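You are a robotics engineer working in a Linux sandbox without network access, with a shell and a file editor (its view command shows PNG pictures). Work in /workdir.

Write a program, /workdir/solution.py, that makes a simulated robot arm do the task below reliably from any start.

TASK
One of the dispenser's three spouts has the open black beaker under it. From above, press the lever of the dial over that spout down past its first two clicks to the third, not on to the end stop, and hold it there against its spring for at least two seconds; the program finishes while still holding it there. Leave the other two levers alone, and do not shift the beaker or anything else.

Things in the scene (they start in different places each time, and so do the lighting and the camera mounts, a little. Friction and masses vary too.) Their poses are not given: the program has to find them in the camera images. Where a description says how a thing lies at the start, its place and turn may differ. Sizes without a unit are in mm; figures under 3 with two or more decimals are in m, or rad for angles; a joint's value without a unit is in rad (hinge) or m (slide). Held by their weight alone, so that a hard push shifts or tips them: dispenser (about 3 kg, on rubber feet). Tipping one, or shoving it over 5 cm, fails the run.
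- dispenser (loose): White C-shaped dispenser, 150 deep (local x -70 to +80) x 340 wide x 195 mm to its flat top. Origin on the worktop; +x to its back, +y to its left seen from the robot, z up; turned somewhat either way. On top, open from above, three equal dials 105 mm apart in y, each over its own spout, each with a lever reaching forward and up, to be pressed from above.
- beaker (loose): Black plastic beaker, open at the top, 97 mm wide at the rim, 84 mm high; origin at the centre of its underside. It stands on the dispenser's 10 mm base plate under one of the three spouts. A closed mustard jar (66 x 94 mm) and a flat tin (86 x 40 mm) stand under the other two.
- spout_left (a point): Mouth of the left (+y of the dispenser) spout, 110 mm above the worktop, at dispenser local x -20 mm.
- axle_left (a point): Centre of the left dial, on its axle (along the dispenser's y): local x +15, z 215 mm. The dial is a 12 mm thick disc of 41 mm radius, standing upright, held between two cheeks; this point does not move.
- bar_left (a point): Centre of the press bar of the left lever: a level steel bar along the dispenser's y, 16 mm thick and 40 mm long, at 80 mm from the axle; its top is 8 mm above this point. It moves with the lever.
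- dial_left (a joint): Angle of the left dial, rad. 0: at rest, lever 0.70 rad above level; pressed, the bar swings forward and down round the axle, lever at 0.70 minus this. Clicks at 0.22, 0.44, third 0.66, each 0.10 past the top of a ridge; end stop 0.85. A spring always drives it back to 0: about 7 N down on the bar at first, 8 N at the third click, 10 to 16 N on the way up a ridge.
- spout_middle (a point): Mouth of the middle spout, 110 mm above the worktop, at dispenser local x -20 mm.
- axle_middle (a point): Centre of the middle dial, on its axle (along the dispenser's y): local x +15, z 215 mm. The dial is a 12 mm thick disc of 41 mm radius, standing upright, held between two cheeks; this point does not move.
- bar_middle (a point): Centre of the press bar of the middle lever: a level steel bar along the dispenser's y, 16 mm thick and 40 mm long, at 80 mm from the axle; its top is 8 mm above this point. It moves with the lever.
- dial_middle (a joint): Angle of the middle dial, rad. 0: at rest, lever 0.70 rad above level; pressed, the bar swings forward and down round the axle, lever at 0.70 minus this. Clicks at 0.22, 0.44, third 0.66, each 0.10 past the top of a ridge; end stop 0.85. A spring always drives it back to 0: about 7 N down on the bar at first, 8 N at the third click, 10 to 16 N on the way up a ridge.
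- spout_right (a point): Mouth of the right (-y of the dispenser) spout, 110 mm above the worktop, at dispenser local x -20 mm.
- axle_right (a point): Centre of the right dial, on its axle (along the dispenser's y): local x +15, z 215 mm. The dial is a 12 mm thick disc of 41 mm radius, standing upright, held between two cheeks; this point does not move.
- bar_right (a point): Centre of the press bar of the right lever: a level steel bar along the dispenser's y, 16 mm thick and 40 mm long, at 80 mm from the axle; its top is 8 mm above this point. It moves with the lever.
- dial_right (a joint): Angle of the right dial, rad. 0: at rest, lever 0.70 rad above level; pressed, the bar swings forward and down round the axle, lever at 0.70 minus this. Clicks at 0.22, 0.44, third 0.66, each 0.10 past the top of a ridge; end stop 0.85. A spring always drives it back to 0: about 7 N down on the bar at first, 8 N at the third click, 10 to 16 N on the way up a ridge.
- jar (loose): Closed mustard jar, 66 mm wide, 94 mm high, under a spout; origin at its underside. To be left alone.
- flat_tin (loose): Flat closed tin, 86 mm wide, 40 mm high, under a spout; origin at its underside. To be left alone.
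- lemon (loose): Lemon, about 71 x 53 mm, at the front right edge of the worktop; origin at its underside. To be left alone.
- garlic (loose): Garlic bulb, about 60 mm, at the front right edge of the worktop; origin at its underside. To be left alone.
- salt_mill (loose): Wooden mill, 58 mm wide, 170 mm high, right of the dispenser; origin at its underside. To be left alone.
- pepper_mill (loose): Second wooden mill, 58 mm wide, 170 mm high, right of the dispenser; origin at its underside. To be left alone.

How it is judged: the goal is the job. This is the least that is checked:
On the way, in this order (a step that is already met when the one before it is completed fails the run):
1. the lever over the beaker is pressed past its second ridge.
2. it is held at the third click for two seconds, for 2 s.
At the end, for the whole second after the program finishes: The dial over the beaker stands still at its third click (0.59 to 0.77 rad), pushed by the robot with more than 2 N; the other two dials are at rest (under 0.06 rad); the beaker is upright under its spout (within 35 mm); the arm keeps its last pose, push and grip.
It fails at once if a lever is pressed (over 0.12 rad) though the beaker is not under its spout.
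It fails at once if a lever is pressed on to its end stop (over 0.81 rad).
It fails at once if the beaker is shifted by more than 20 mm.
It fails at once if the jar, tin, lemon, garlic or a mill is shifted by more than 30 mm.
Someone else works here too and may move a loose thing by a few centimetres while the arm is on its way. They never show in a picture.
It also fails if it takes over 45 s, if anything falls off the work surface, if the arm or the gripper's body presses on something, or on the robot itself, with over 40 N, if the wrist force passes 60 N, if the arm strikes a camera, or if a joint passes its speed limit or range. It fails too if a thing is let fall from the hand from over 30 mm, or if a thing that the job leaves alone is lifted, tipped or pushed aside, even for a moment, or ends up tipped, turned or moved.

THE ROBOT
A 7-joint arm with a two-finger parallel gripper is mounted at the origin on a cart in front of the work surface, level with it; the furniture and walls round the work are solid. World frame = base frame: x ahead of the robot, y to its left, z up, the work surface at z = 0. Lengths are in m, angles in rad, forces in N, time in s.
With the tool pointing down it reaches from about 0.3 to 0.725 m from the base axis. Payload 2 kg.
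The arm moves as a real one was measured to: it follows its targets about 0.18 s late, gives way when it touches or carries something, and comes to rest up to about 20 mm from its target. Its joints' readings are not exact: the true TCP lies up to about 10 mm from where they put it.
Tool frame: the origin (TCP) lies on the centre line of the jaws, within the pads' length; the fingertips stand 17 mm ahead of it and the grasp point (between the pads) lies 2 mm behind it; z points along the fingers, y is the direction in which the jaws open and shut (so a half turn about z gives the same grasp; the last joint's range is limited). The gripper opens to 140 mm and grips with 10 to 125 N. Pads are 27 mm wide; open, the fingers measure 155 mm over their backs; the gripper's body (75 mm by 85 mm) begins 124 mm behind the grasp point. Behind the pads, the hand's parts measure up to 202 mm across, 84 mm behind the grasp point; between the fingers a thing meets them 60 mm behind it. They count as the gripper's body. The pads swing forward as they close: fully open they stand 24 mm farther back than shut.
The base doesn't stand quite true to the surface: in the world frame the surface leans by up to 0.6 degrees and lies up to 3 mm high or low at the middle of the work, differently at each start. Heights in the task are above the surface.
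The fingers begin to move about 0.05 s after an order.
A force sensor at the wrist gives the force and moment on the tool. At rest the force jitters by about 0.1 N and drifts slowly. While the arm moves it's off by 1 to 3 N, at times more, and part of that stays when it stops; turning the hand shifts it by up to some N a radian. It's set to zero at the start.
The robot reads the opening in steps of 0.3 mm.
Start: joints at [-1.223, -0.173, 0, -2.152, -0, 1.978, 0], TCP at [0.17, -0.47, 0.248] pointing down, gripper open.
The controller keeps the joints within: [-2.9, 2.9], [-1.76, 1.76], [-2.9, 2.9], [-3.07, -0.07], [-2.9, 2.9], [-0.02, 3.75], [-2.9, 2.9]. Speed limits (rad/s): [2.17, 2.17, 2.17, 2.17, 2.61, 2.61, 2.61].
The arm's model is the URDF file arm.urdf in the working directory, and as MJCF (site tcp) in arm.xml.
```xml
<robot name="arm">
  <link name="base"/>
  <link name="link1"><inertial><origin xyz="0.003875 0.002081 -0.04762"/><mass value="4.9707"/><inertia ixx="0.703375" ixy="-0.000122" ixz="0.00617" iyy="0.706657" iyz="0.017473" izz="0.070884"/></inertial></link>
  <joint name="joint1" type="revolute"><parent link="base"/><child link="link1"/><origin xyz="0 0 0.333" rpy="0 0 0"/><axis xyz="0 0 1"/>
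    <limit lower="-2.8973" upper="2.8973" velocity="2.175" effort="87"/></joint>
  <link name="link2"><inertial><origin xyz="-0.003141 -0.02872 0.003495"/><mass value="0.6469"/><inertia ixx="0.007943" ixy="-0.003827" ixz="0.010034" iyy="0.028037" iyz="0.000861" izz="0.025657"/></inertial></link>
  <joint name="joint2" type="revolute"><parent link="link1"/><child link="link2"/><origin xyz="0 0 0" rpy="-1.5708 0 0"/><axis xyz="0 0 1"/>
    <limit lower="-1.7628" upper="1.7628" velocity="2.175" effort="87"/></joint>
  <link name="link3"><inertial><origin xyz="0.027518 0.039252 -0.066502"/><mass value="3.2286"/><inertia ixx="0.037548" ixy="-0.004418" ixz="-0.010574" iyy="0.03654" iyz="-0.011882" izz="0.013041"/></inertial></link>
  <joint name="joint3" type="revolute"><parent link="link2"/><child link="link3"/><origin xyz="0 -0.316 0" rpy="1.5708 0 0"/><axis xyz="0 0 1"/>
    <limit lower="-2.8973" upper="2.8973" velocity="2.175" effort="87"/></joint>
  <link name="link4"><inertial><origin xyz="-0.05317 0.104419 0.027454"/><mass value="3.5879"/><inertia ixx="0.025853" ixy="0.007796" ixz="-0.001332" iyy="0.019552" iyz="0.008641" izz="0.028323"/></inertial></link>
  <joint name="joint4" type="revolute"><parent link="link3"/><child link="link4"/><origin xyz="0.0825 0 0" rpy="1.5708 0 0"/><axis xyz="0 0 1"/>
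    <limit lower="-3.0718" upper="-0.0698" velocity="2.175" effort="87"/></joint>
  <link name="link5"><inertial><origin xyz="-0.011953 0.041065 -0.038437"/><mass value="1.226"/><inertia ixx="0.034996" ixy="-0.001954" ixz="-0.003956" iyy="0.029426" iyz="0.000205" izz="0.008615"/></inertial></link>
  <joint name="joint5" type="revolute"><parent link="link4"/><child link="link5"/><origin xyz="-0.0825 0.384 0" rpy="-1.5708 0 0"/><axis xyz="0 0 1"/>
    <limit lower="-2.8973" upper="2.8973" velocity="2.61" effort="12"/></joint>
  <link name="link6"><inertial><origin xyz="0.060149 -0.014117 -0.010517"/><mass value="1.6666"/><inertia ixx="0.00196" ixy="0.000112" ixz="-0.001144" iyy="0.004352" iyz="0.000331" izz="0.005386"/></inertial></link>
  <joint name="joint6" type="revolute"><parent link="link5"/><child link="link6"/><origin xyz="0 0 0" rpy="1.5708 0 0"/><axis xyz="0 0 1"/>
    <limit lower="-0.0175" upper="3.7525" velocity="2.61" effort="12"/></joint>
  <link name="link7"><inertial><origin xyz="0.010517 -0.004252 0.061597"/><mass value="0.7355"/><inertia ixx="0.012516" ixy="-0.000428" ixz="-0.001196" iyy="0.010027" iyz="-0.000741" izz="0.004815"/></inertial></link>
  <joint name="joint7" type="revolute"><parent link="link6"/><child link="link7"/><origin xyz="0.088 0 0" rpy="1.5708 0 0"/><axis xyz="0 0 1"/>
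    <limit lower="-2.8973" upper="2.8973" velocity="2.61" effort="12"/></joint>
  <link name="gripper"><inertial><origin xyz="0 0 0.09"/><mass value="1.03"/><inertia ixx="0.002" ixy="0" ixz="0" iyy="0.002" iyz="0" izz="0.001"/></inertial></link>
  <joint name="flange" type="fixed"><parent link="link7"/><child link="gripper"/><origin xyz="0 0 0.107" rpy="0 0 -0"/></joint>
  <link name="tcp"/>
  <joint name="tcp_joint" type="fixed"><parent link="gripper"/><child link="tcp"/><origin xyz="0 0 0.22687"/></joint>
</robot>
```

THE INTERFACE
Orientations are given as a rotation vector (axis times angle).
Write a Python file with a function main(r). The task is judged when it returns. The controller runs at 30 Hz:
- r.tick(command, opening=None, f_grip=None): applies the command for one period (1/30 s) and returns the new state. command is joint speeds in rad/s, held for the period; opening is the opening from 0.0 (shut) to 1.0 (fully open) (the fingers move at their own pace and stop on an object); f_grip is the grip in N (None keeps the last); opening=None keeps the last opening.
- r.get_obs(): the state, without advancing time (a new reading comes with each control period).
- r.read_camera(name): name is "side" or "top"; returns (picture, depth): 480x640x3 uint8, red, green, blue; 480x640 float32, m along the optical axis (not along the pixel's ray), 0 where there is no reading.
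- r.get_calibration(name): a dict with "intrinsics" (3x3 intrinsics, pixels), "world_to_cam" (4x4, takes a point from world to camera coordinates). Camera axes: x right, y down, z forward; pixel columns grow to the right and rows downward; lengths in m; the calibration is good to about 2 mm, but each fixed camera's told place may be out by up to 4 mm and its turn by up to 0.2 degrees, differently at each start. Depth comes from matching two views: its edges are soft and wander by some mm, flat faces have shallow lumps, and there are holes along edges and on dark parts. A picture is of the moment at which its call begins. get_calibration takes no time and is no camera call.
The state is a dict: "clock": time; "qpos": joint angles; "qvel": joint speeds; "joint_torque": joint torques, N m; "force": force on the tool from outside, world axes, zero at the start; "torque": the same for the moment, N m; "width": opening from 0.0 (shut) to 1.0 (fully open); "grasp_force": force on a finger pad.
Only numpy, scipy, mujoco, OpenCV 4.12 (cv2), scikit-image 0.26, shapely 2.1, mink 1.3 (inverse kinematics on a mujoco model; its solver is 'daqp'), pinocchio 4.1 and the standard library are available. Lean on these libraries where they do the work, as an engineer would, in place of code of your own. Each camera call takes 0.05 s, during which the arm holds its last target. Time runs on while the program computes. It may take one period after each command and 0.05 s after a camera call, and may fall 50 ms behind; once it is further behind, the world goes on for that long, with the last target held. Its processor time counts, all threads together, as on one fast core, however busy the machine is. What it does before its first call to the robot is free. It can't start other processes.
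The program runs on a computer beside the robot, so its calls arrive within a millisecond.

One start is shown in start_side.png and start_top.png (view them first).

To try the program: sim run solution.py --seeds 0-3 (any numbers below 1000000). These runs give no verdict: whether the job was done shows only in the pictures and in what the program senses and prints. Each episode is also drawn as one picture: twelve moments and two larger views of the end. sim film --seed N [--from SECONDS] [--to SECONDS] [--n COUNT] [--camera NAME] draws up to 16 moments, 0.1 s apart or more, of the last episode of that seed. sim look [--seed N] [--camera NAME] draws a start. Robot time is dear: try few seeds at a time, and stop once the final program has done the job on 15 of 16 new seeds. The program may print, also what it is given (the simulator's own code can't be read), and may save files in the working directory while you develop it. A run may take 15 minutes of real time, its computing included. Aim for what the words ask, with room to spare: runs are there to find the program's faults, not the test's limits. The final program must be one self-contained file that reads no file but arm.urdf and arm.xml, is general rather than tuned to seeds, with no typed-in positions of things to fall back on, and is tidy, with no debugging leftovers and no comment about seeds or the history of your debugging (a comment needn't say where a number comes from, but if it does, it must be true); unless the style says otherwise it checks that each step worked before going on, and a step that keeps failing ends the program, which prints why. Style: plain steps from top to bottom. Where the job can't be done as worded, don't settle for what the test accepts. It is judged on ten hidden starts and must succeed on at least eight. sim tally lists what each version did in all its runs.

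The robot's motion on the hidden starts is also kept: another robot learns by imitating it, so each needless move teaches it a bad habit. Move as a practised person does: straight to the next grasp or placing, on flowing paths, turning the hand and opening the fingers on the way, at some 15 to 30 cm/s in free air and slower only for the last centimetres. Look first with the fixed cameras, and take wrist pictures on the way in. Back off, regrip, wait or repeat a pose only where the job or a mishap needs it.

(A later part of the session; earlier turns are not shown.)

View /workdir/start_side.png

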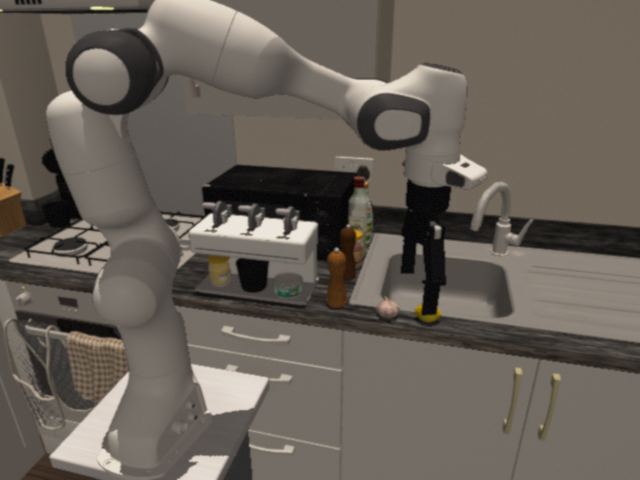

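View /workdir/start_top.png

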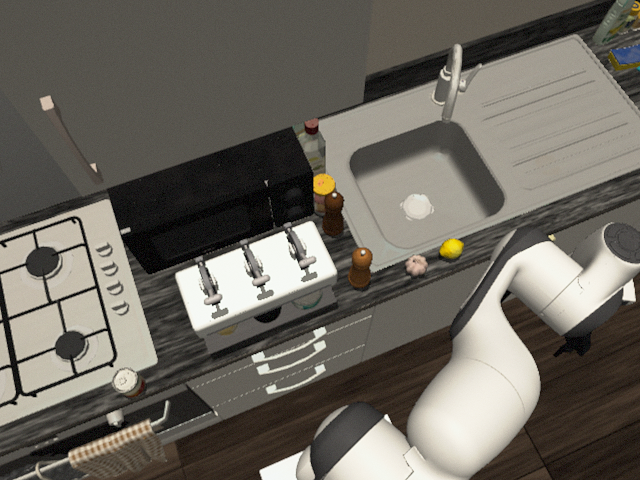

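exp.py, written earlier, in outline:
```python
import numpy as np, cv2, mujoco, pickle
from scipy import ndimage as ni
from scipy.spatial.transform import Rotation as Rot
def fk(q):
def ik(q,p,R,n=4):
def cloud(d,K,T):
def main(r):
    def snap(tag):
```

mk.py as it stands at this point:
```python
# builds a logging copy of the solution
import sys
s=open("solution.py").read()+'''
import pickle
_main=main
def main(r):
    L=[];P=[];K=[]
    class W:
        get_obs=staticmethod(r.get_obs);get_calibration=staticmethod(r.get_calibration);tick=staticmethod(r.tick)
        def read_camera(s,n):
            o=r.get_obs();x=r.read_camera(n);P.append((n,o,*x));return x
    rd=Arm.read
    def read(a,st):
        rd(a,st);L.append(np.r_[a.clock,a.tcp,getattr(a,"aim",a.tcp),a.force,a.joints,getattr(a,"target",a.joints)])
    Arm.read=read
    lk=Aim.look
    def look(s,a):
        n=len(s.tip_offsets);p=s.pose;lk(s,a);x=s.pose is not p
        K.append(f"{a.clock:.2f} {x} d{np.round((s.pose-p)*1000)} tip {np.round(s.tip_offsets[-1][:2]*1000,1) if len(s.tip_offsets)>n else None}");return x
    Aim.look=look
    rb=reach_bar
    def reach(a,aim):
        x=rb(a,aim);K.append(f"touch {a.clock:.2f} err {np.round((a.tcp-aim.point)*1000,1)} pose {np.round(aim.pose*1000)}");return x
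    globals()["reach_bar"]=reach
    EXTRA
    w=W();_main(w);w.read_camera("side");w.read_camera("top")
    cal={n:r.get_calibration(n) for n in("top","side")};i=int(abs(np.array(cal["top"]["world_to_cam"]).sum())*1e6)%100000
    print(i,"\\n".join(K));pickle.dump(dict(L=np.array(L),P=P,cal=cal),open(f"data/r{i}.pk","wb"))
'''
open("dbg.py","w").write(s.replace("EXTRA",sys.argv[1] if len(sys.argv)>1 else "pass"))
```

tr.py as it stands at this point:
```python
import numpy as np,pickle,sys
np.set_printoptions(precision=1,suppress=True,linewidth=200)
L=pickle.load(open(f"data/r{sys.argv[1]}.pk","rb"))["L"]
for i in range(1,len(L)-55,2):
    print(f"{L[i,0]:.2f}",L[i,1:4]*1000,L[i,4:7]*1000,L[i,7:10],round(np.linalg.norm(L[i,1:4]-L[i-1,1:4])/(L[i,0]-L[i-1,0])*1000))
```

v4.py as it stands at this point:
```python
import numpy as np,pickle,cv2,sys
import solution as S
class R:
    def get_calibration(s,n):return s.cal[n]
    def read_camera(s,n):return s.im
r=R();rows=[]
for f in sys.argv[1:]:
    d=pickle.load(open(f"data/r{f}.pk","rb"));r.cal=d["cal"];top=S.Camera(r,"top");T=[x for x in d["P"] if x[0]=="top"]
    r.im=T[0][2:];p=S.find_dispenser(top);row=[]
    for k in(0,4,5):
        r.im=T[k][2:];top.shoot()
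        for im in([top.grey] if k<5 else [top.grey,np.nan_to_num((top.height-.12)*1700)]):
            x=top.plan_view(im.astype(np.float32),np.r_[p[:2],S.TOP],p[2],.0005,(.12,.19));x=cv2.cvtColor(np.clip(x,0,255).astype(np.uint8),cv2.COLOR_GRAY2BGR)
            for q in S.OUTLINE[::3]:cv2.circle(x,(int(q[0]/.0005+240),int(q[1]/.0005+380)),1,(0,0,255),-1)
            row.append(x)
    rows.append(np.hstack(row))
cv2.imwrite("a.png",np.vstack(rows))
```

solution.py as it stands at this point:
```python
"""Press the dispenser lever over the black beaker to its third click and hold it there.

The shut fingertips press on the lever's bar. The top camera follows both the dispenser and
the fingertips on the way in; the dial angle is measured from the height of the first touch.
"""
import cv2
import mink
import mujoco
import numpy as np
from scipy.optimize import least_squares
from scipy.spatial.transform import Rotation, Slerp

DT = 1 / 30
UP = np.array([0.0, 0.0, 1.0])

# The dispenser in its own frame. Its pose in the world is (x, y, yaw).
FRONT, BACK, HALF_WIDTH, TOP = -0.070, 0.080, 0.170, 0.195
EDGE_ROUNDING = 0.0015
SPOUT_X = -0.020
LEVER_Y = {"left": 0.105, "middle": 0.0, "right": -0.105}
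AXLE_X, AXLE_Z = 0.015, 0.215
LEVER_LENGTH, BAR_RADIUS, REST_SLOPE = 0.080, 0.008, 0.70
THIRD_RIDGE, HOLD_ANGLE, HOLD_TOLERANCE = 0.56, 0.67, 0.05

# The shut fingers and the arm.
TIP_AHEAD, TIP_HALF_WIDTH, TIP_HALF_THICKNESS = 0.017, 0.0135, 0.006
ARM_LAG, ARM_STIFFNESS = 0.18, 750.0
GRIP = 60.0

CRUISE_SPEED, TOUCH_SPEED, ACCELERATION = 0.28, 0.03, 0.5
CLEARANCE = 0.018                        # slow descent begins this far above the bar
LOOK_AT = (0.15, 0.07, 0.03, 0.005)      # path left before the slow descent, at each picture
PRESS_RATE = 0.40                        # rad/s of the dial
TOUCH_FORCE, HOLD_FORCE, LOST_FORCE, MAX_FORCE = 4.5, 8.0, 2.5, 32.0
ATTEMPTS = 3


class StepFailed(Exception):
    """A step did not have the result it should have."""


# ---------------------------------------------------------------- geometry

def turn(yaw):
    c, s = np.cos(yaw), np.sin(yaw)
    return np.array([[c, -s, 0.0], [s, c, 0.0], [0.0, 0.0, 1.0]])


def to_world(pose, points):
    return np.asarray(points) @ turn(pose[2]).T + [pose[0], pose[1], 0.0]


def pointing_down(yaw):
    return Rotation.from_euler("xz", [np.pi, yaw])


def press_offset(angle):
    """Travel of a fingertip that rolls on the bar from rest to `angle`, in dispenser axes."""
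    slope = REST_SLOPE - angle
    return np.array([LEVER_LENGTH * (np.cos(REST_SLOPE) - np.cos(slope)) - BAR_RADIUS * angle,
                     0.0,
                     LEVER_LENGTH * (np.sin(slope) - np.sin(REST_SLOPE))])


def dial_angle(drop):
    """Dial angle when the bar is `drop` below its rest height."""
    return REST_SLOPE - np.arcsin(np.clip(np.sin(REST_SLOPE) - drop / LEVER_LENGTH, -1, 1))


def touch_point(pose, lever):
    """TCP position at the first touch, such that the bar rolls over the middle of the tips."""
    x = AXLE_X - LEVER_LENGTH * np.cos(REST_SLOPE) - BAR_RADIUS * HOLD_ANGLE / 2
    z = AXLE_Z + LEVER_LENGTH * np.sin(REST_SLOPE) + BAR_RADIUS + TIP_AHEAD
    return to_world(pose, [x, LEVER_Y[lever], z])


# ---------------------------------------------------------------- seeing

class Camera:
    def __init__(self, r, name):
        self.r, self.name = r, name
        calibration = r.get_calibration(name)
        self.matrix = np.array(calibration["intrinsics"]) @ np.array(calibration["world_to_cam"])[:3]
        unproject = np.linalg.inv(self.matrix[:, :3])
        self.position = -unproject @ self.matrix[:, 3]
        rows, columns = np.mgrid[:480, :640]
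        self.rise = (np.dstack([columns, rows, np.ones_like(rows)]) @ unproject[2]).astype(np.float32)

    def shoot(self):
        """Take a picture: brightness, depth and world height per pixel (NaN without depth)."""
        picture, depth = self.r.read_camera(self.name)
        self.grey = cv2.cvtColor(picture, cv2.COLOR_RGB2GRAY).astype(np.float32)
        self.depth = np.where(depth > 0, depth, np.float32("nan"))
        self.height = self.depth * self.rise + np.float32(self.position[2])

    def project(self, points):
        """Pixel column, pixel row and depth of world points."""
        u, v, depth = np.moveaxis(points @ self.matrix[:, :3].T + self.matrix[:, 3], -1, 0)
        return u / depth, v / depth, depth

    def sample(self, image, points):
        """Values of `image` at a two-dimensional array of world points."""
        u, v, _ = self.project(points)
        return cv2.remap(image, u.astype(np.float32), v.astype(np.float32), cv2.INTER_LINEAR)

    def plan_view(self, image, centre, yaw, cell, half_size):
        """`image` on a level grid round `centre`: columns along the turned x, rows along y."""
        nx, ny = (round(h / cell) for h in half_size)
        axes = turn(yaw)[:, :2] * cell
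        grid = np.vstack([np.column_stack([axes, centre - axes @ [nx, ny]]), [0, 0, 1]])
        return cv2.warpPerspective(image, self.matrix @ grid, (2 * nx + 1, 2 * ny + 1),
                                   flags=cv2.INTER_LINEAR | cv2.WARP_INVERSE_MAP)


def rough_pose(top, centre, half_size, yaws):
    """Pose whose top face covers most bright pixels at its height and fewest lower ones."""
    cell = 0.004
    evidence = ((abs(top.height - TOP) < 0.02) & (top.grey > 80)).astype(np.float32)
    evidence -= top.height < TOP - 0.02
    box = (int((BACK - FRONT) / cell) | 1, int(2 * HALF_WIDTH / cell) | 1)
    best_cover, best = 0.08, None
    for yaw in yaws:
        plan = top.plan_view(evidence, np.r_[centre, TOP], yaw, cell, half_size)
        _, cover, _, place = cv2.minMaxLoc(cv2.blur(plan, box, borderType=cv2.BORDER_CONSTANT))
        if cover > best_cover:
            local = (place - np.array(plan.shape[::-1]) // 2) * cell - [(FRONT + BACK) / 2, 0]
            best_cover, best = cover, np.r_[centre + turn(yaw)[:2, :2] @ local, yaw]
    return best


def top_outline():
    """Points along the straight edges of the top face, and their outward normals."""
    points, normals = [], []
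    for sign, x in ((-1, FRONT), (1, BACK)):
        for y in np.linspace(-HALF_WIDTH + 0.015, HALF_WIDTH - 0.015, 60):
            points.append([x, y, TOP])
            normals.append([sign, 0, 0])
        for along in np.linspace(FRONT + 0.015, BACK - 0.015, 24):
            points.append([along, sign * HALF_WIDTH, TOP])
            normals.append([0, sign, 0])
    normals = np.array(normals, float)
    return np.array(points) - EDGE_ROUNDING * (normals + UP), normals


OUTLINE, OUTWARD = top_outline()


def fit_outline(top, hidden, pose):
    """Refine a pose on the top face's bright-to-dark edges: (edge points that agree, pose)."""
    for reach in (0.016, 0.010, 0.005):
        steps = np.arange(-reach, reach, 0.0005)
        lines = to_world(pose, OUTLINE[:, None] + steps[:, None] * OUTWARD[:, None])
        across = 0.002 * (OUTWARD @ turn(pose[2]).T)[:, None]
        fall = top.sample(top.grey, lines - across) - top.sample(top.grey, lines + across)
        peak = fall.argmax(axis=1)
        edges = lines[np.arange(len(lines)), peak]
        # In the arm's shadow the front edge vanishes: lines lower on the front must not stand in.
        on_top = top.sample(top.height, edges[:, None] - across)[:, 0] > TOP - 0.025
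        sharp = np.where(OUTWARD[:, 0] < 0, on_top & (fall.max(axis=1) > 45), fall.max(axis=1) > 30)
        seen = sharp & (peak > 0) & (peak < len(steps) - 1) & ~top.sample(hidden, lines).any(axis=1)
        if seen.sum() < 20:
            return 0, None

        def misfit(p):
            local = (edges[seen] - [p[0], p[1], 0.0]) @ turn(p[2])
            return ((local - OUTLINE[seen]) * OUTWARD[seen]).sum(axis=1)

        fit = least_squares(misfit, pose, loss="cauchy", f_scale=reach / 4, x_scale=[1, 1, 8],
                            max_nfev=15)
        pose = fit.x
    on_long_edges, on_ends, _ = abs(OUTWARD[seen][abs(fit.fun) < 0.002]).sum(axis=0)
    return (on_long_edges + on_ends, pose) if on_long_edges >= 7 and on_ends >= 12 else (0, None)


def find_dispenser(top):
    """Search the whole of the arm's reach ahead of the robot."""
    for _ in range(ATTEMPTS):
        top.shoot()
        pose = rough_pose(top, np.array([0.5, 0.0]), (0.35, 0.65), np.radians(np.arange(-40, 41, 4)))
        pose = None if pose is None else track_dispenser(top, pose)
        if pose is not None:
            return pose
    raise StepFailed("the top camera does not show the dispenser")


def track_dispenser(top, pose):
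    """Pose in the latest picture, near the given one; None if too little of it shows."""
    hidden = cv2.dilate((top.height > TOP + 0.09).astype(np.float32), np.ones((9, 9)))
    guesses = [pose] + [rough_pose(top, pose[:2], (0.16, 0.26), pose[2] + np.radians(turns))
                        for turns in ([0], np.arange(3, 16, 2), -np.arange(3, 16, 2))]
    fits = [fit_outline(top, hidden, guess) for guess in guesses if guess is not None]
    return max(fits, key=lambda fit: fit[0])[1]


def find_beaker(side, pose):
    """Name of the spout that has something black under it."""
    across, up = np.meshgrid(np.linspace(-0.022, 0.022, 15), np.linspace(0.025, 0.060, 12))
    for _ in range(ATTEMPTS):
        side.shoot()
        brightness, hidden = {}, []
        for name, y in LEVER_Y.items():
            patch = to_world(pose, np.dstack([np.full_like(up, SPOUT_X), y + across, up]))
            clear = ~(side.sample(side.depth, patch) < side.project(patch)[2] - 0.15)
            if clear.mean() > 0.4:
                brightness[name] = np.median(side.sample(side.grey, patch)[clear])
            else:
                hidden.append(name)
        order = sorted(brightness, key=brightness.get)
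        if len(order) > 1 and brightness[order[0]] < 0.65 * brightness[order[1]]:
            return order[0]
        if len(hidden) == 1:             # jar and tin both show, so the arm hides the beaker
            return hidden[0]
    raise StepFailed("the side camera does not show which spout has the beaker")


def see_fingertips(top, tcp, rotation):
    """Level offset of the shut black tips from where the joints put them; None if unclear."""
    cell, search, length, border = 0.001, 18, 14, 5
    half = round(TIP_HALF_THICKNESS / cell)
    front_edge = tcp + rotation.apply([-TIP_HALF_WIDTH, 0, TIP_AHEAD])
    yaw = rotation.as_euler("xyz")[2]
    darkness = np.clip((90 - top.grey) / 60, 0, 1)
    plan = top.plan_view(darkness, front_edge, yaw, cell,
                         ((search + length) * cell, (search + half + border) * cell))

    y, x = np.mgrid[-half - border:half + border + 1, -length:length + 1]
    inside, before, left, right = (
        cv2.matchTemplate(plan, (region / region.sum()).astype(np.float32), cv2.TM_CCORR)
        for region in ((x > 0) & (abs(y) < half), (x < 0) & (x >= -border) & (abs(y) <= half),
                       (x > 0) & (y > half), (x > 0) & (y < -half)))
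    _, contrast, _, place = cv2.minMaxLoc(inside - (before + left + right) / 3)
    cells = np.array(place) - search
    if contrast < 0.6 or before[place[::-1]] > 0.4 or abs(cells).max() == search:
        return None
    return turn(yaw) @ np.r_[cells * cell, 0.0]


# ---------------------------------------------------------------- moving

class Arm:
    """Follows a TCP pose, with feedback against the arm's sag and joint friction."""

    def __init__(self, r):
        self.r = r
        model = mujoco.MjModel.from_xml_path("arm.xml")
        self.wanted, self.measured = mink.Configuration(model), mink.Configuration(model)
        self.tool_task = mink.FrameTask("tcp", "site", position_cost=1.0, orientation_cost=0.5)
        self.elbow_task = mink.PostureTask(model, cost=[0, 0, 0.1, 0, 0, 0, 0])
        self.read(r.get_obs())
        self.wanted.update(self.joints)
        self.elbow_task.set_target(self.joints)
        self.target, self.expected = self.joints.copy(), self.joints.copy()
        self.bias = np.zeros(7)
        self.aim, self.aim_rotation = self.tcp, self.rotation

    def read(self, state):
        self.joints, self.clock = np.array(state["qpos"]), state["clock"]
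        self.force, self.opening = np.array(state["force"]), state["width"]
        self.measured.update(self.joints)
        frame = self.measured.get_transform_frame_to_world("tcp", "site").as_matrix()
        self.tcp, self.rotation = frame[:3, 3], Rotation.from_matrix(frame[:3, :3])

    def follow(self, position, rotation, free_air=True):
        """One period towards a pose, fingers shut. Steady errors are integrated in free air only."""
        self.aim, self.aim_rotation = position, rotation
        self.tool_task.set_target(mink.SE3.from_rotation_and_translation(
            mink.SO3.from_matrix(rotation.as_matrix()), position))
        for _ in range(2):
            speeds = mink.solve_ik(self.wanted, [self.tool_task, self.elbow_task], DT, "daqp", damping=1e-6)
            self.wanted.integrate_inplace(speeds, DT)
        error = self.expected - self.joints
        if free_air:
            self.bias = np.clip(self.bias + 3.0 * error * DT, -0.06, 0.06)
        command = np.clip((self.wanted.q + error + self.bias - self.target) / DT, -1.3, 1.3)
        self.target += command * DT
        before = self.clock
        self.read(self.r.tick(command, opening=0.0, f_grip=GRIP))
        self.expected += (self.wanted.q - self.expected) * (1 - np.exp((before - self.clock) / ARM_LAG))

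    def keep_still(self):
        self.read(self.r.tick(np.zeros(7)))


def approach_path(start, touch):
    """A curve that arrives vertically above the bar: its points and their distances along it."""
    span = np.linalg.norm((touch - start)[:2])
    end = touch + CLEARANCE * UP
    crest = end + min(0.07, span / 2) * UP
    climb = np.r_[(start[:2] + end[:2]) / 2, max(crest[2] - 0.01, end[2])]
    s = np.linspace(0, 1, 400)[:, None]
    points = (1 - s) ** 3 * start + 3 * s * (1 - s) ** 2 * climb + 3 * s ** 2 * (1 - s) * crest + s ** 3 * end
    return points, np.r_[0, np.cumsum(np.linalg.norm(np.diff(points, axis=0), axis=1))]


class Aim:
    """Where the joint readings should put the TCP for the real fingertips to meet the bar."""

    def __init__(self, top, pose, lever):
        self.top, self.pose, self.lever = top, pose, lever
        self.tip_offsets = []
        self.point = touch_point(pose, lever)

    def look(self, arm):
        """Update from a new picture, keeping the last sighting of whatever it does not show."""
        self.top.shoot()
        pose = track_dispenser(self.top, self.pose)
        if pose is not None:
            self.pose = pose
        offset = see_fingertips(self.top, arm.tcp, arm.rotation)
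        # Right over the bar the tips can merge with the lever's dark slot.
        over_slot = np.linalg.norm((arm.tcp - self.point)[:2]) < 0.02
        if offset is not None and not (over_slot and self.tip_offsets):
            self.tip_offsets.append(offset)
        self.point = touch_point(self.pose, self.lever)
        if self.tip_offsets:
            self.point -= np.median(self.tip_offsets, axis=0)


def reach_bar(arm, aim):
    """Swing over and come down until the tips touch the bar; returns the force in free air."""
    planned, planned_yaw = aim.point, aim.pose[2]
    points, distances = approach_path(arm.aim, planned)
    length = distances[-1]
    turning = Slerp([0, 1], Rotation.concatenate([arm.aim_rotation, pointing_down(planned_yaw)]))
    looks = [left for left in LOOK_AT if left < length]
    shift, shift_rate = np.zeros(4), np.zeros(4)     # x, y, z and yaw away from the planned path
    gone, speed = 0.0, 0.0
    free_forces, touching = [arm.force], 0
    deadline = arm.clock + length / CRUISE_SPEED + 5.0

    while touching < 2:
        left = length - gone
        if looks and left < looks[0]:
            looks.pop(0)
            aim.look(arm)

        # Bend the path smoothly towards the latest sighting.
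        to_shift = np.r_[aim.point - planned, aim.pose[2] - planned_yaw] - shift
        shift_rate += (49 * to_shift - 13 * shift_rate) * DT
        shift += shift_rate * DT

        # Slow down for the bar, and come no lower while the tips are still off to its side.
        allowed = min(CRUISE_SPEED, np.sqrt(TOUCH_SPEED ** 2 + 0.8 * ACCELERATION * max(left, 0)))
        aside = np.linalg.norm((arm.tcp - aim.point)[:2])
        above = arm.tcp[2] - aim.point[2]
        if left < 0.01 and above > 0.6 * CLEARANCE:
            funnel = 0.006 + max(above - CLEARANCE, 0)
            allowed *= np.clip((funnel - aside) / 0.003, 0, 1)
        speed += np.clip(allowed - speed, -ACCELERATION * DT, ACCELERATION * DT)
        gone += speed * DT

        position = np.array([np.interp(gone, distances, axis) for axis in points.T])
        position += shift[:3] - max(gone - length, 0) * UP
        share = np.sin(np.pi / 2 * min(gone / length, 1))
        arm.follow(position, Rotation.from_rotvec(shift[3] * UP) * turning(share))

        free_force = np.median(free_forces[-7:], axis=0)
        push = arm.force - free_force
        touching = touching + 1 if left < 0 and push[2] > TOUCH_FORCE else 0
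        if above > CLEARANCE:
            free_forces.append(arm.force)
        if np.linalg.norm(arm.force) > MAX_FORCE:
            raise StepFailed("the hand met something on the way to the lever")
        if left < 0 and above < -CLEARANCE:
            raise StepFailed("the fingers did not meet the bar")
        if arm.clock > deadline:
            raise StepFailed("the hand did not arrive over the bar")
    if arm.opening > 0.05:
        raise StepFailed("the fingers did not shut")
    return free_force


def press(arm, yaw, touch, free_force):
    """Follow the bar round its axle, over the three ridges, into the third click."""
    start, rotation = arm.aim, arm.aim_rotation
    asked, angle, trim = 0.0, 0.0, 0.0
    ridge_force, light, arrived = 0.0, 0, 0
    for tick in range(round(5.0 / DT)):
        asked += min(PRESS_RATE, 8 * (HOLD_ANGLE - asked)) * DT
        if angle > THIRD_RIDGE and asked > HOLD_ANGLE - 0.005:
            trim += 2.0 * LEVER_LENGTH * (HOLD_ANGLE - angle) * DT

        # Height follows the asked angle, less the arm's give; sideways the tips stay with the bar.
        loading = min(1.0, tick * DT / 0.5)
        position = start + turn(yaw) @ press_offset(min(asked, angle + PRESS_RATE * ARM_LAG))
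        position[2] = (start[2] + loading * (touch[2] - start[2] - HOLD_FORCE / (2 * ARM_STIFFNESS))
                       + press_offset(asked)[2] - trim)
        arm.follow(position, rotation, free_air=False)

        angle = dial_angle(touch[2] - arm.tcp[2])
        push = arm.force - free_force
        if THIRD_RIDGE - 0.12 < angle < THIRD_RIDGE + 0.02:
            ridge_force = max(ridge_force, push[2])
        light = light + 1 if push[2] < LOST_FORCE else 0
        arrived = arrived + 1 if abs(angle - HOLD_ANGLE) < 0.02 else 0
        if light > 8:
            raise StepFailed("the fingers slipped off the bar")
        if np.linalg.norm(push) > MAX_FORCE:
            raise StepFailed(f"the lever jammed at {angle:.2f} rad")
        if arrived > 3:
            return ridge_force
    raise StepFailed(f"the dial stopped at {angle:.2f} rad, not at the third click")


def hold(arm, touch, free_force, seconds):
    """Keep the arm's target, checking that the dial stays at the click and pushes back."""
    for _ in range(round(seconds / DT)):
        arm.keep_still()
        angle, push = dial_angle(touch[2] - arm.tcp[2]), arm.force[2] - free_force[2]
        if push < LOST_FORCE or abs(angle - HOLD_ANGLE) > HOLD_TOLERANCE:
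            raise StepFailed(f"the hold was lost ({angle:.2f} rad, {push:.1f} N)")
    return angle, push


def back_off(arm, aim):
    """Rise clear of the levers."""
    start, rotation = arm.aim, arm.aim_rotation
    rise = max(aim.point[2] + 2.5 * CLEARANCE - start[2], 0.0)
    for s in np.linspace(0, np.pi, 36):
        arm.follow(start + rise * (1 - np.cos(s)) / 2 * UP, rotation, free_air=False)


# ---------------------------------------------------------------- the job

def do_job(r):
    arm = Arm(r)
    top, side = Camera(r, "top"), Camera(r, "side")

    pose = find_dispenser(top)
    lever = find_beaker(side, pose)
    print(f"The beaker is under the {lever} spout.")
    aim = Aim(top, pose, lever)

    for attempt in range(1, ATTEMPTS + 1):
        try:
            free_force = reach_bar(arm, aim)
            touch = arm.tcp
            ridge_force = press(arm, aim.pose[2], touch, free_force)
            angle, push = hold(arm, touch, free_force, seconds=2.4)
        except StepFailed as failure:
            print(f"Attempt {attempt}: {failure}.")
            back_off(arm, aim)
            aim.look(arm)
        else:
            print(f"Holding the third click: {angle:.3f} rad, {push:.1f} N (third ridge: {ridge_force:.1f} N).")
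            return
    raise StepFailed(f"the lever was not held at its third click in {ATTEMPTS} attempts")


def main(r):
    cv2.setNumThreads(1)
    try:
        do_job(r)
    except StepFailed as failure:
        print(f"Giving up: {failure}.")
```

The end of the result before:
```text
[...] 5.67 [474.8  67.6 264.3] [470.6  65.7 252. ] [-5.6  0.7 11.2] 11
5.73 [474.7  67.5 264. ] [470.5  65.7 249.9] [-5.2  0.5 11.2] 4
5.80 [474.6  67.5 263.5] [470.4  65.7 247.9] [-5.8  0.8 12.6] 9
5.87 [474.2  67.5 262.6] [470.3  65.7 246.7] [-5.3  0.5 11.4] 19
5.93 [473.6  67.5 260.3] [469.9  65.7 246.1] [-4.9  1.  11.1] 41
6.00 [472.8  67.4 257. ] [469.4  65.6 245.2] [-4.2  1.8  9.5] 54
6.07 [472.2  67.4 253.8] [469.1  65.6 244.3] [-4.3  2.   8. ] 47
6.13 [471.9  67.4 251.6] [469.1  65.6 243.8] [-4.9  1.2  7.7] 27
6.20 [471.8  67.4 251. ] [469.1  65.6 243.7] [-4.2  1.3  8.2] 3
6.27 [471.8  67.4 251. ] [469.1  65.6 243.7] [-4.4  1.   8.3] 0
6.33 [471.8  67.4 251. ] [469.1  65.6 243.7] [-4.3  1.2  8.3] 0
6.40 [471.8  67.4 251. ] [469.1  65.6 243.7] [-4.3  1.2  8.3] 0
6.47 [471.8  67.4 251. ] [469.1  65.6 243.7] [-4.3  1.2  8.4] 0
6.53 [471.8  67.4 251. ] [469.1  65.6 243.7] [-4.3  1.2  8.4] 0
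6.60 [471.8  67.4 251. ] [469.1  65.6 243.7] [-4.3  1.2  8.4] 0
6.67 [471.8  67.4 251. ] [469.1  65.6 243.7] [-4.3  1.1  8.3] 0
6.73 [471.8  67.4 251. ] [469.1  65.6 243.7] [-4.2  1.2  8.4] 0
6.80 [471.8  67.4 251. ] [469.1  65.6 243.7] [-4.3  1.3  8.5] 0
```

```bash
cd /workdir; sed -i 's/for k in(0,4,5)/for k in(2,3,4,5)/; s/if k<5 else/if k<6 else/' v4.py; python v4.py 22506 32797
cat > idn.py <<'E'
import numpy as np,pickle
from scipy.optimize import least_squares
L=pickle.load(open("data/r14470.pk","rb"))["L"][:120]
def plant(P,tgt,t):  # joint 1
    w,z,d,f=P;h=.002;T=np.arange(t[0],t[-1],h);u=np.interp(T-d,np.c_[t-1/30,t-1/30+.004].ravel()[2:],np.c_[np.r_[tgt[0],tgt[:-1]],tgt].ravel()[2:]);q=tgt[0];v=0;o=[]
    for x in u:v+=h*(w*w*(x-q-f*np.tanh(v/.01))-2*z*w*v);q+=h*v;o.append(q)
    return np.interp(t,T,o)
F=least_squares(lambda P:plant(P,L[:,17],L[:,0])-L[:,10],[8,.7,.03,.005],diff_step=.02);print(F.x,F.fun.std())
w,z,d,f=F.x
for kp in(0,.3,.6,1):
  for kd in(0,.04,.08,.12):
    e=d+1/60;den=np.polymul([1,2*z*w,w*w,0],[e*e/12,e/2,1]);num=np.polymul(w*w*np.array([kd,kp,3]),[e*e/12,-e/2,1]);r=np.roots(np.polyadd(den,num));print(kp,kd,round(min(-r.real/abs(r)),2))
d=pickle.load(open("data/r22506.pk","rb"))
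import solution as S
from exp import fk
class R:
    def get_calibration(s,n):return d["cal"][n]
c=S.Camera(R(),"top");n,o,im,_=d["P"][4];u,v,_=c.project(fk(o["qpos"])[0]);u=int(u);v=int(v);np.set_printoptions(linewidth=200);print(im[v:v+14,u-8:u+10,1])
E
python idn.py
```

View /workdir/a.png

```text
[1.42730815e+01 7.86445563e-01 7.35941453e-02 9.54951312e-03] 0.004328951408246286
0 0 0.55
0 0.04 0.41
0 0.08 0.21
0 0.12 0.08
0.3 0 0.56
0.3 0.04 0.44
0.3 0.08 0.21
0.3 0.12 0.07
0.6 0 0.33
0.6 0.04 0.42
0.6 0.08 0.2
0.6 0.12 0.06
1 0 0.16
1 0.04 0.26
1 0.08 0.16
1 0.12 0.04
[[ 59  66  62  65  67  72  68  65  68  65  62  61  57 142 230 242 238 237]
 [ 99  62  67  63  65  70  64  62  68  66  63 106 175 226 242 238 237 239]
 [120  61  61  66  64  67  69  71  65  68  60 132 231 246 238 238 237 238]
 [156  60  60  68  69  64  64  66  63  67  62 112 209 242 239 237 238 237]
 [185 138 106  77  64  65  64  65  66  66  62  92 190 243 239 237 239 237]
 [205 202 171 129  62  66  63  69  66  62  64  83 181 243 239 238 238 238]
 [227 223 195 158  63  67  66  66  66  65  63  66 168 246 237 238 239 237]
 [227 212 193 159  78  62  66  65  65  66  68  54 168 247 240 238 238 238]
 [201 195 180 150  93  56  68  69  66  66  64  55 151 237 240 237 238 236]
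 [174 161 148 140 125  56  62  64  67  65  67  62 114 211 242 239 237 237]
 [143 125 127 177 201  92  62  68  60  62  66  54  90 188 243 237 238 238]
 [136 181 211 231 235 147  55  60  57  57  59  81 150 226 240 239 238 237]
 [162 241 244 241 241 194  45  75 107 148 206 207 227 241 241 238 237 238]
 [129 223 242 239 241 225 159 205 216 228 245 241 242 238 239 237 236 238]]
```

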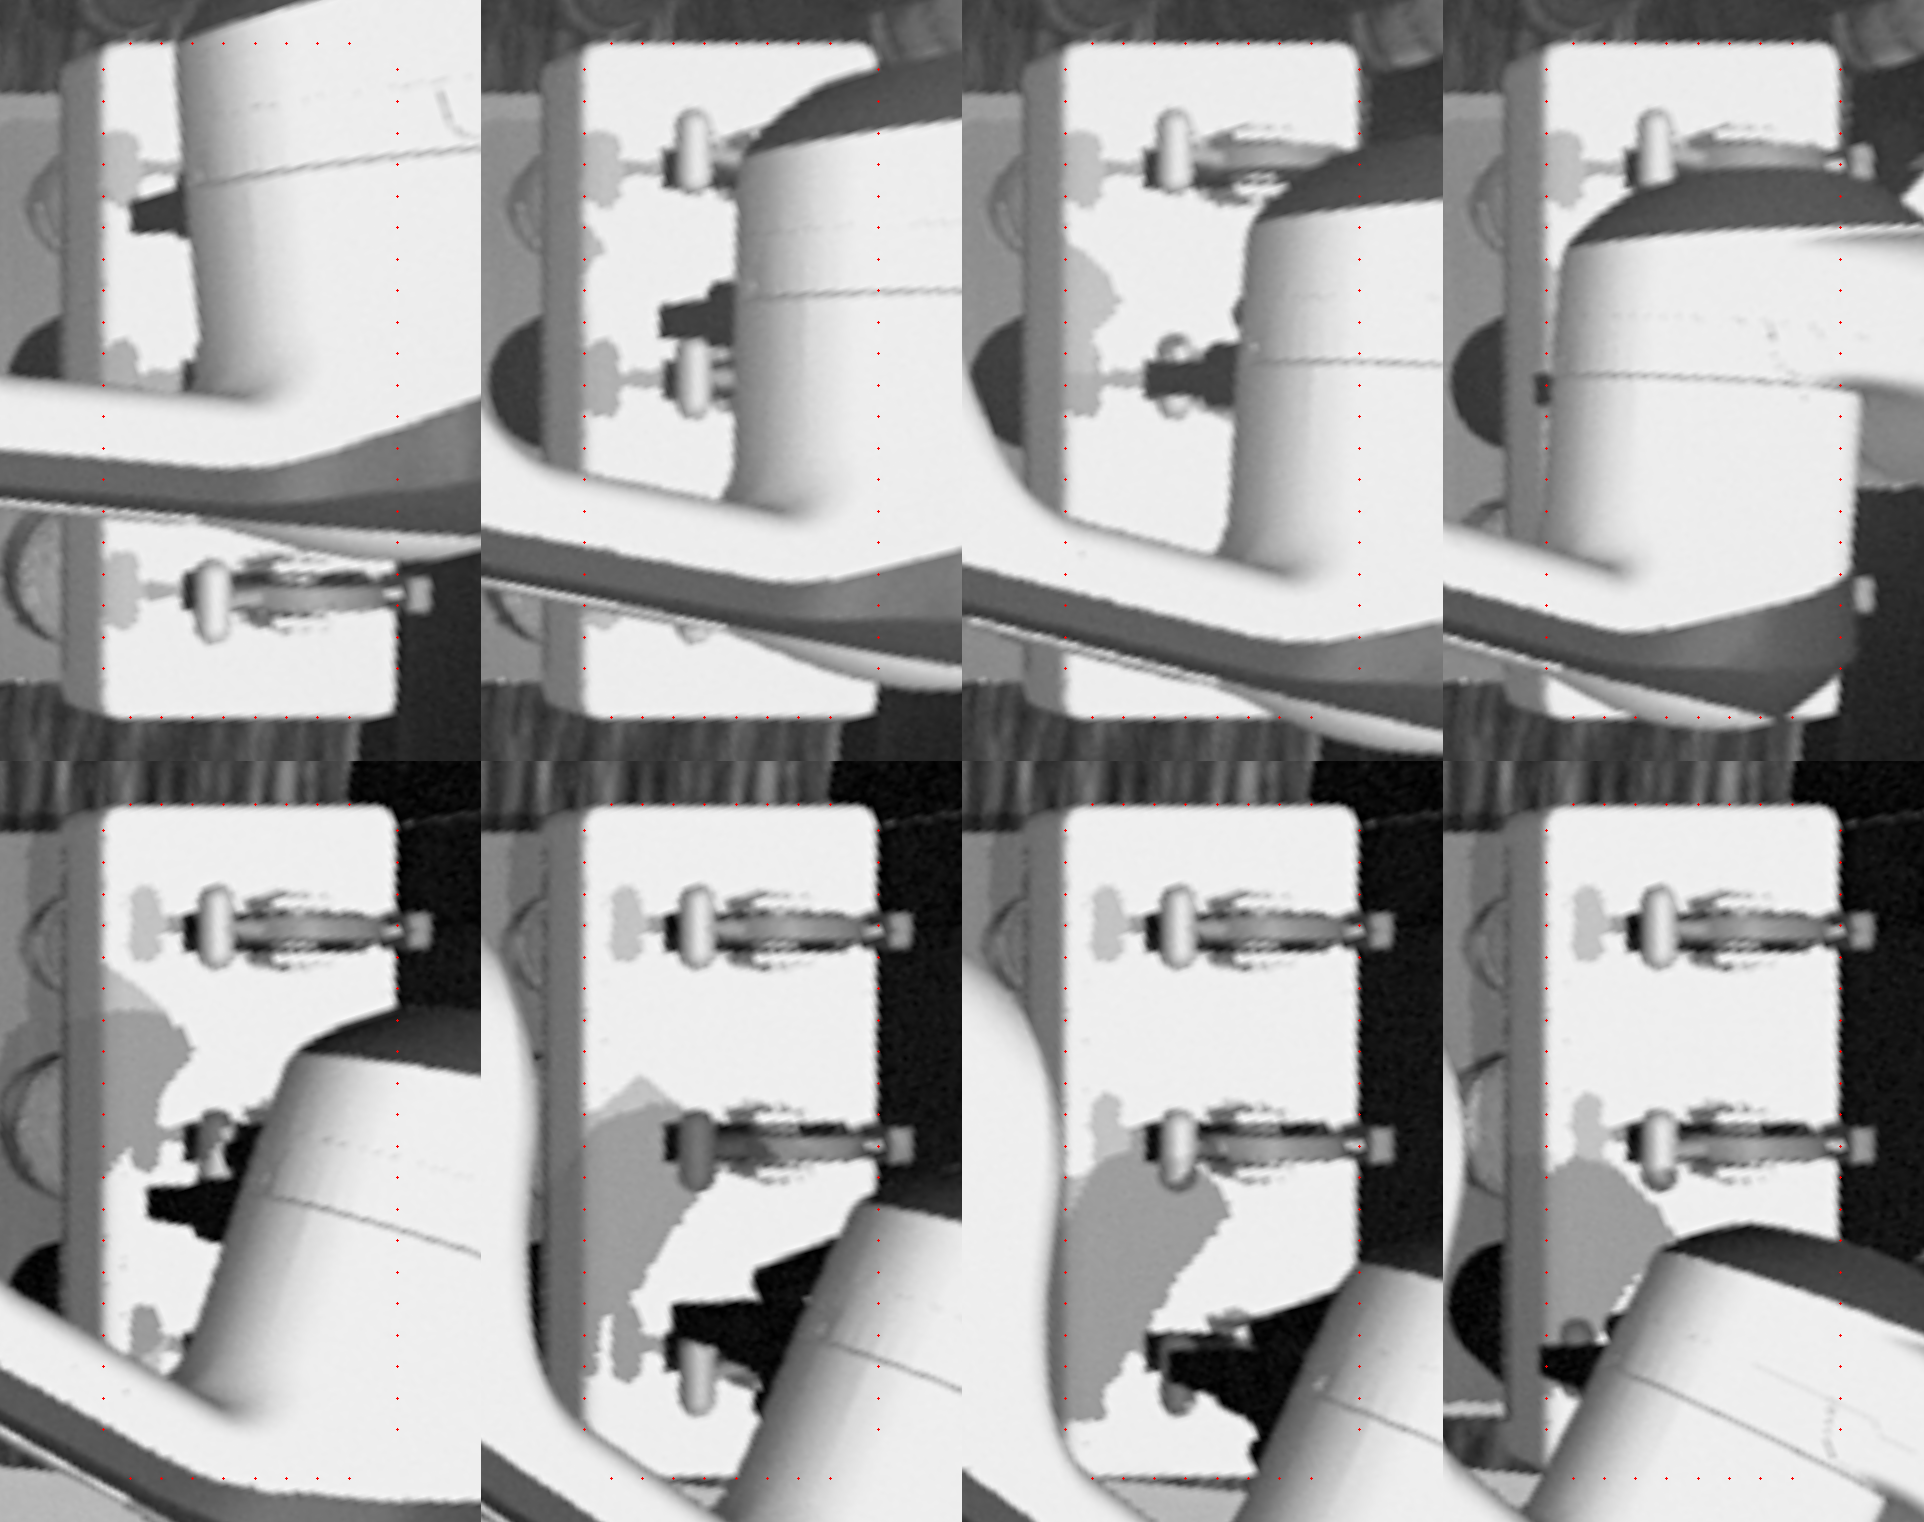

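```bash
cd /workdir; python - <<'E'
s=open("solution.py").read()
def rep(a,b):
    global s
    assert s.count(a)==1,a
    s=s.replace(a,b)
rep('''    darkness = np.clip((90 - top.grey) / 60, 0, 1)
    plan = top.plan_view(darkness, front_edge, yaw, cell,
                         ((search + length) * cell, (search + half + border) * cell))
''','''    plan = top.plan_view(top.grey, front_edge, yaw, cell,
                         ((search + length) * cell, (search + half + border) * cell))
    black = float(np.percentile(plan, 6))
    darkness = np.clip((black + 75 - plan) / 60, 0, 1)
''')
rep("cv2.matchTemplate(plan,","cv2.matchTemplate(darkness,")
rep("np.cos(REST_SLOPE) - BAR_RADIUS * HOLD_ANGLE / 2","np.cos(REST_SLOPE) + BAR_RADIUS * HOLD_ANGLE / 2")
rep('''TIP_AHEAD, TIP_HALF_WIDTH, TIP_HALF_THICKNESS = 0.017, 0.0135, 0.006
ARM_LAG, ARM_STIFFNESS = 0.18, 750.0
''','''TIP_AHEAD = 0.022                        # nominally 17 mm; the tips touch about 5 mm sooner
TIP_HALF_WIDTH, TIP_HALF_THICKNESS = 0.0135, 0.006
ARM_LAG, ARM_STIFFNESS = 0.18, 750.0
FREE_GAIN, INTEGRAL_GAIN = 0.3, 2.5
PRESS_GAIN = np.array([0.3, 1.0, 0.3, 1.0, 0.3, 1.0, 0.3])
''')
rep("self.bias + 3.0 * error","self.bias + INTEGRAL_GAIN * error")
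rep('''        command = np.clip((self.wanted.q + error + self.bias''','''        gain = FREE_GAIN if free_air else PRESS_GAIN
        command = np.clip((self.wanted.q + gain * error + self.bias''')
rep('''        if arrived > 3:
            return ridge_force
''','''        if arrived > 3:
            if ridge_force < push[2]:
                raise StepFailed("the third ridge was not felt")
            return ridge_force
''')
open("solution.py","w").write(s)
E
python mk.py; sim run dbg.py --seeds 6; sim run dbg.py --seeds 8-13; python tr.py 22506 | sed -n 22,92p
```

```text
seed 6: ran (10.07 s)
  peaks (forces smoothed over 0.04 s; joint_speed as a share of its limit): {'wrist_N': 12.79, 'joint_speed': 0.31}
  printed:
    The beaker is under the middle spout.
    Holding the third click: 0.664 rad, 8.4 N (third ridge: 12.0 N).
    22506 2.00 True d[-0.  1. -2.] tip None
    2.42 True d[ 0. -0.  1.] tip [1.4 3.9]
    2.73 True d[-0. -0. -1.] tip [0.3 4. ]
    3.08 True d[ 0. -0. -2.] tip None
    touch 4.27 err [ 1.9 -0.6  2.2] pose [538.  -8. -79.]
seed 6 drawn, picture: /workdir/pics/film_21_6.png
1 run
seed 8: ran (10.33 s)
  peaks (forces smoothed over 0.04 s; joint_speed as a share of its limit): {'wrist_N': 12.48, 'joint_speed': 0.32}
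  printed:
    The beaker is under the middle spout.
    Holding the third click: 0.664 rad, 8.6 N (third ridge: 12.3 N).
    45043 2.17 True d[-0. -0. -1.] tip None
    2.58 True d[-0.  0. -2.] tip [-1.9  2.1]
    2.93 True d[0. 0. 1.] tip [-1.9  3.1]
    3.25 True d[0. 0. 1.] tip None
    touch 4.53 err [ 2.1 -0.2 -1.1] pose [531.  59. -36.]
seed 9: ran (10.67 s)
  peaks (forces smoothed over 0.04 s; joint_speed as a share of its limit): {'wrist_N': 14.05, 'joint_speed': 0.35}
  printed:
    The beaker is under the left spout.
    Holding the third click: 0.663 rad, 8.6 N (third ridge: 14.2 N).
    10136 2.50 True d[-1. -1. -7.] tip None
    2.92 True d[2. 1. 3.] tip [3.7 5.2]
    3.23 True d[-0.  0.  0.] tip [3.6 5.3]
    3.58 True d[-0. -0. -0.] tip None
    touch 4.83 err [ 1.7  0.2 -2.1] pose [536.  68.  94.]
seed 10: ran (10.27 s)
  peaks (forces smoothed over 0.04 s; joint_speed as a share of its limit): {'wrist_N': 13.57, 'joint_speed': 0.31}
  printed:
    The beaker is under the middle spout.
    Holding the third click: 0.662 rad, 9.1 N (third ridge: 14.7 N).
    75404 2.17 True d[-0.  0. -1.] tip None
    2.58 True d[ 0. -0.  0.] tip [-1.8  5.5]
    2.93 True d[ 0. -0.  0.] tip [-2.   5.5]
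    3.25 True d[ 0. -0. -2.] tip None
    touch 4.43 err [ 2.4 -0.4  1.9] pose [ 559.   34. -193.]
seed 11: ran (9.87 s)
  peaks (forces smoothed over 0.04 s; joint_speed as a share of its limit): {'wrist_N': 13.63, 'joint_speed': 0.3}
  printed:
    The beaker is under the right spout.
    Holding the third click: 0.666 rad, 8.8 N (third ridge: 13.1 N).
    31531 1.70 True d[-0. -1. -0.] tip None
    2.12 True d[-0.  0. -2.] tip None
    2.43 True d[-0.  0.  2.] tip [-5.8  3.3]
    2.78 True d[-0.  0. -5.] tip None
    touch 4.03 err [ 1.1 -0.8 -4.1] pose [510.   8. -49.]
seed 12: ran (10.73 s)
  peaks (forces smoothed over 0.04 s; joint_speed as a share of its limit): {'wrist_N': 13.73, 'joint_speed': 0.36}
  printed:
    The beaker is under the left spout.
    Holding the third click: 0.662 rad, 8.3 N (third ridge: 13.7 N).
    9561 2.63 True d[-1. -2. -7.] tip None
    3.05 True d[1. 3. 6.] tip [-3.1  6. ]
    3.37 True d[-0.  0.  1.] tip [-3.2  5.9]
    3.72 True d[ 1. -0. -6.] tip None
    touch 4.87 err [ 3.   0.3 -1.4] pose [539. 106.  35.]
seed 13: ran (10.7 s)
  peaks (forces smoothed over 0.04 s; joint_speed as a share of its limit): {'wrist_N': 13.17, 'joint_speed': 0.35}
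  printed:
    The beaker is under the left spout.
    Holding the third click: 0.664 rad, 8.2 N (third ridge: 13.3 N).
    4896 2.53 True d[0. 0. 2.] tip None
    2.98 True d[-0. -1. -3.] tip [-1.4  4.9]
    3.30 True d[ 0.  0. -3.] tip [-1.4  3.9]
    3.65 True d[-0.  0.  2.] tip None
    touch 4.90 err [2.7 0.4 0.9] pose [546.  84. 117.]
seed 8 drawn, picture: /workdir/pics/film_27_8.png
seed 9 drawn, picture: /workdir/pics/film_27_9.png
seed 10 drawn, picture: /workdir/pics/film_27_10.png
seed 11 drawn, picture: /workdir/pics/film_27_11.png
seed 12 drawn, picture: /workdir/pics/film_27_12.png
seed 13 drawn, picture: /workdir/pics/film_27_13.png
6 run
1.53 [ 321.8 -247.1  328.4] [ 348.7 -213.2  344.3] [-0.5 -0.8  0.8] 277
1.60 [ 332.1 -232.2  332.1] [ 359.3 -198.1  347.4] [-3.9 -1.9  1.4] 278
1.67 [ 342.3 -217.4  336.7] [ 369.9 -183.   350.1] [-3.7 -0.3  0.3] 278
1.73 [ 352.2 -202.7  341.9] [ 380.5 -167.8  352.5] [-1.9 -0.   0.7] 276
1.80 [ 361.6 -188.   347.1] [ 391.1 -152.6  354.5] [-1.4  1.   0.1] 274
1.87 [ 371.  -173.1  351.8] [ 401.7 -137.5  356.1] [-3.3 -0.3  0.7] 273
1.93 [ 381.  -158.2  355.5] [ 411.9 -123.   357.1] [-2.9  0.5 -1.1] 276
2.00 [ 391.6 -143.3  357.9] [ 421.5 -109.2  357.6] [-1.5 -0.4 -0.2] 277
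2.12 [ 410.5 -118.5  358.6] [430.7 -96.1 357.7] [-1.7  1.2 -0.3] 252
2.18 [ 419.2 -107.7  357.4] [439.3 -83.6 357.2] [-0.9  0.5 -1.9] 198
2.25 [426.9 -98.7 355.8] [447.3 -72.  356.3] [-2.5 -1.  -0.4] 175
2.32 [434.4 -90.  354.4] [454.8 -61.1 354.9] [-1.7 -0.7 -0.2] 174
2.38 [441.8 -80.4 353.4] [461.8 -51.  353.1] [-3.   0.1 -0.8] 185
2.50 [454.2 -61.5 351.8] [468.1 -42.1 350.7] [-0.7 -2.   1.2] 195
2.57 [460.  -51.5 350.7] [473.7 -34.5 347.9] [-0.6  0.2  1. ] 164
2.63 [464.4 -43.6 349.4] [478.6 -27.8 344.6] [-1.9  0.4  1.2] 129
2.70 [468.5 -37.3 347.9] [482.9 -22.  340.7] [-2.4  0.8  0.3] 113
2.82 [476.8 -28.3 343.6] [486.4 -17.2 336.5] [-2.3 -1.1  1.4] 111
2.88 [480.8 -24.  340.3] [489.3 -13.5 331.8] [-2.5 -0.4 -0.7] 95
2.95 [484.  -20.7 337. ] [491.3 -11.  327.1] [-3.1 -0.5 -1. ] 85
3.02 [487.3 -17.8 333.7] [492.5  -9.5 322.6] [-2.7 -0.1 -0.3] 82
3.08 [490.5 -15.1 330.4] [493.1  -8.8 318.6] [-1.6  0.5 -0. ] 80
3.20 [495.4 -11.8 324.5] [493.4  -8.7 315.5] [-1.3  0.9  0.7] 64
3.27 [496.8 -11.  321.5] [493.4  -8.8 313.3] [-2.  -0.6  0.4] 49
3.33 [497.4 -10.9 318.6] [493.5  -8.9 311.3] [-1.7 -0.2  0.1] 42
3.40 [497.4 -11.1 316. ] [493.6  -8.9 309.3] [-2.3 -0.   0.4] 39
3.47 [497.3 -11.4 313.4] [493.6  -8.9 307.7] [-2.1 -0.4  0.5] 38
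3.53 [497.3 -11.6 310.9] [493.6  -9.  306.6] [-2.2 -1.  -0.6] 38
3.60 [497.2 -11.6 308.6] [493.6  -9.  305.6] [-2.2 -0.6  0. ] 35
3.67 [497.2 -11.3 306.5] [493.7  -9.  304.5] [-3.  -0.7 -0.6] 30
3.73 [497.1 -11.  304.9] [493.7  -9.  302.5] [-2.2 -0.5 -0.2] 24
3.80 [497.  -10.5 303.6] [493.7  -9.  300.5] [-2.3 -0.2  0.1] 20
3.87 [496.9 -10.1 302.3] [493.7  -9.  298.5] [-2.2 -0.4 -0.7] 20
3.93 [496.6  -9.9 300.9] [493.7  -9.  296.5] [-1.6  0.2 -0.7] 22
4.00 [496.1  -9.7 299.3] [493.7  -9.  294.5] [-2.4 -0.1  0.1] 26
4.07 [496.   -9.6 299. ] [493.7  -9.  292.5] [-2.8 -0.6  2.3] 9
4.13 [495.8  -9.6 298.8] [493.7  -9.  290.5] [-2.8 -0.3  5.3] 10
4.20 [495.7  -9.6 298.9] [493.7  -9.  288.5] [-2.  -0.3  4.3] 2
4.27 [495.6  -9.6 298.8] [493.7  -9.  286.5] [-2.6 -0.4  6.9] 1
4.33 [495.4  -9.6 298.6] [492.1  -8.9 285.3] [-3.1 -0.3  8.4] 6
4.40 [494.3  -9.5 297.3] [490.6  -8.8 284.5] [-3.6  0.6  9.3] 35
4.47 [492.7  -9.3 295.4] [489.1  -8.6 283.7] [-4.1 -0.7 12.9] 30
4.53 [492.3  -9.3 295. ] [487.7  -8.5 282.9] [-3.8 -1.1 11.8] 5
4.60 [492.   -9.3 294.8] [486.3  -8.4 282.1] [-3.4 -1.1 12.6] 6
4.67 [491.7  -9.2 294.6] [486.1  -8.4 281.2] [-2.8 -1.1 13.1] 6
4.73 [491.1  -9.2 294. ] [485.9  -8.4 280.3] [-2.5 -0.5 10.8] 18
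4.80 [489.6  -9.1 292.1] [485.   -8.3 279.3] [-2.6 -0.3 10.3] 43
4.87 [487.3  -8.9 288.9] [483.1  -8.2 277.4] [-2.3 -0.3  8.6] 63
4.93 [484.9  -8.6 285.1] [480.8  -8.  275.5] [-3.1  0.1  8.1] 69
5.00 [483.   -8.4 281.7] [479.1  -7.9 273.6] [-4.  -0.2  9.8] 53
5.07 [482.4  -8.4 280.9] [478.1  -7.8 271.6] [-3.6 -0.4 10.1] 4
5.13 [482.4  -8.4 281.3] [477.5  -7.7 269.6] [-2.6 -0.6  8.2] 3
5.20 [482.1  -8.4 281. ] [477.6  -7.7 267.6] [-3.  -0.5  9.7] 7
5.27 [481.8  -8.3 280.5] [477.4  -7.7 265.6] [-3.  -0.6 11.5] 9
5.33 [481.5  -8.3 280.1] [477.1  -7.7 263.5] [-3.3 -0.2 13.4] 7
5.40 [480.8  -8.2 278.8] [476.8  -7.7 261.4] [-3.  -0.5 12.2] 28
5.47 [479.4  -8.1 276. ] [475.9  -7.6 259.4] [-2.1 -0.  10.9] 55
5.53 [477.5  -7.9 271.6] [474.3  -7.5 257.3] [-2.8  0.1  9.8] 77
5.60 [475.7  -7.7 266.6] [472.6  -7.3 255.2] [-3.2 -0.4  8.7] 78
5.67 [474.7  -7.6 263.4] [471.3  -7.2 253.1] [-4.  -0.2 12.4] 34
5.73 [474.3  -7.6 262.4] [471.   -7.2 251. ] [-3.4  0.1  9.3] 14
5.80 [474.   -7.5 261.5] [470.7  -7.2 248.8] [-4.2 -0.1 10.5] 14
5.87 [473.8  -7.5 260.8] [470.6  -7.2 246.9] [-3.7  0.1 11.6] 10
5.93 [473.4  -7.5 259.5] [470.4  -7.2 245.7] [-3.7  0.2 11.5] 26
6.00 [472.8  -7.4 257.1] [470.1  -7.1 245. ] [-3.5  0.2  9.6] 41
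6.07 [472.2  -7.3 254.1] [469.7  -7.1 244.3] [-3.   0.   9.1] 46
6.13 [471.7  -7.3 251.6] [469.6  -7.1 243.6] [-2.   0.2  8.2] 36
6.20 [471.5  -7.2 250.2] [469.6  -7.1 243.3] [-2.6  0.1  8.5] 15
6.27 [471.5  -7.2 250.1] [469.6  -7.1 243.2] [-2.4  0.   9. ] 1
6.33 [471.5  -7.2 250.1] [469.6  -7.1 243.2] [-2.3 -0.   8.8] 0
6.40 [471.5  -7.2 250.1] [469.6  -7.1 243.2] [-2.4 -0.   8.8] 0
```

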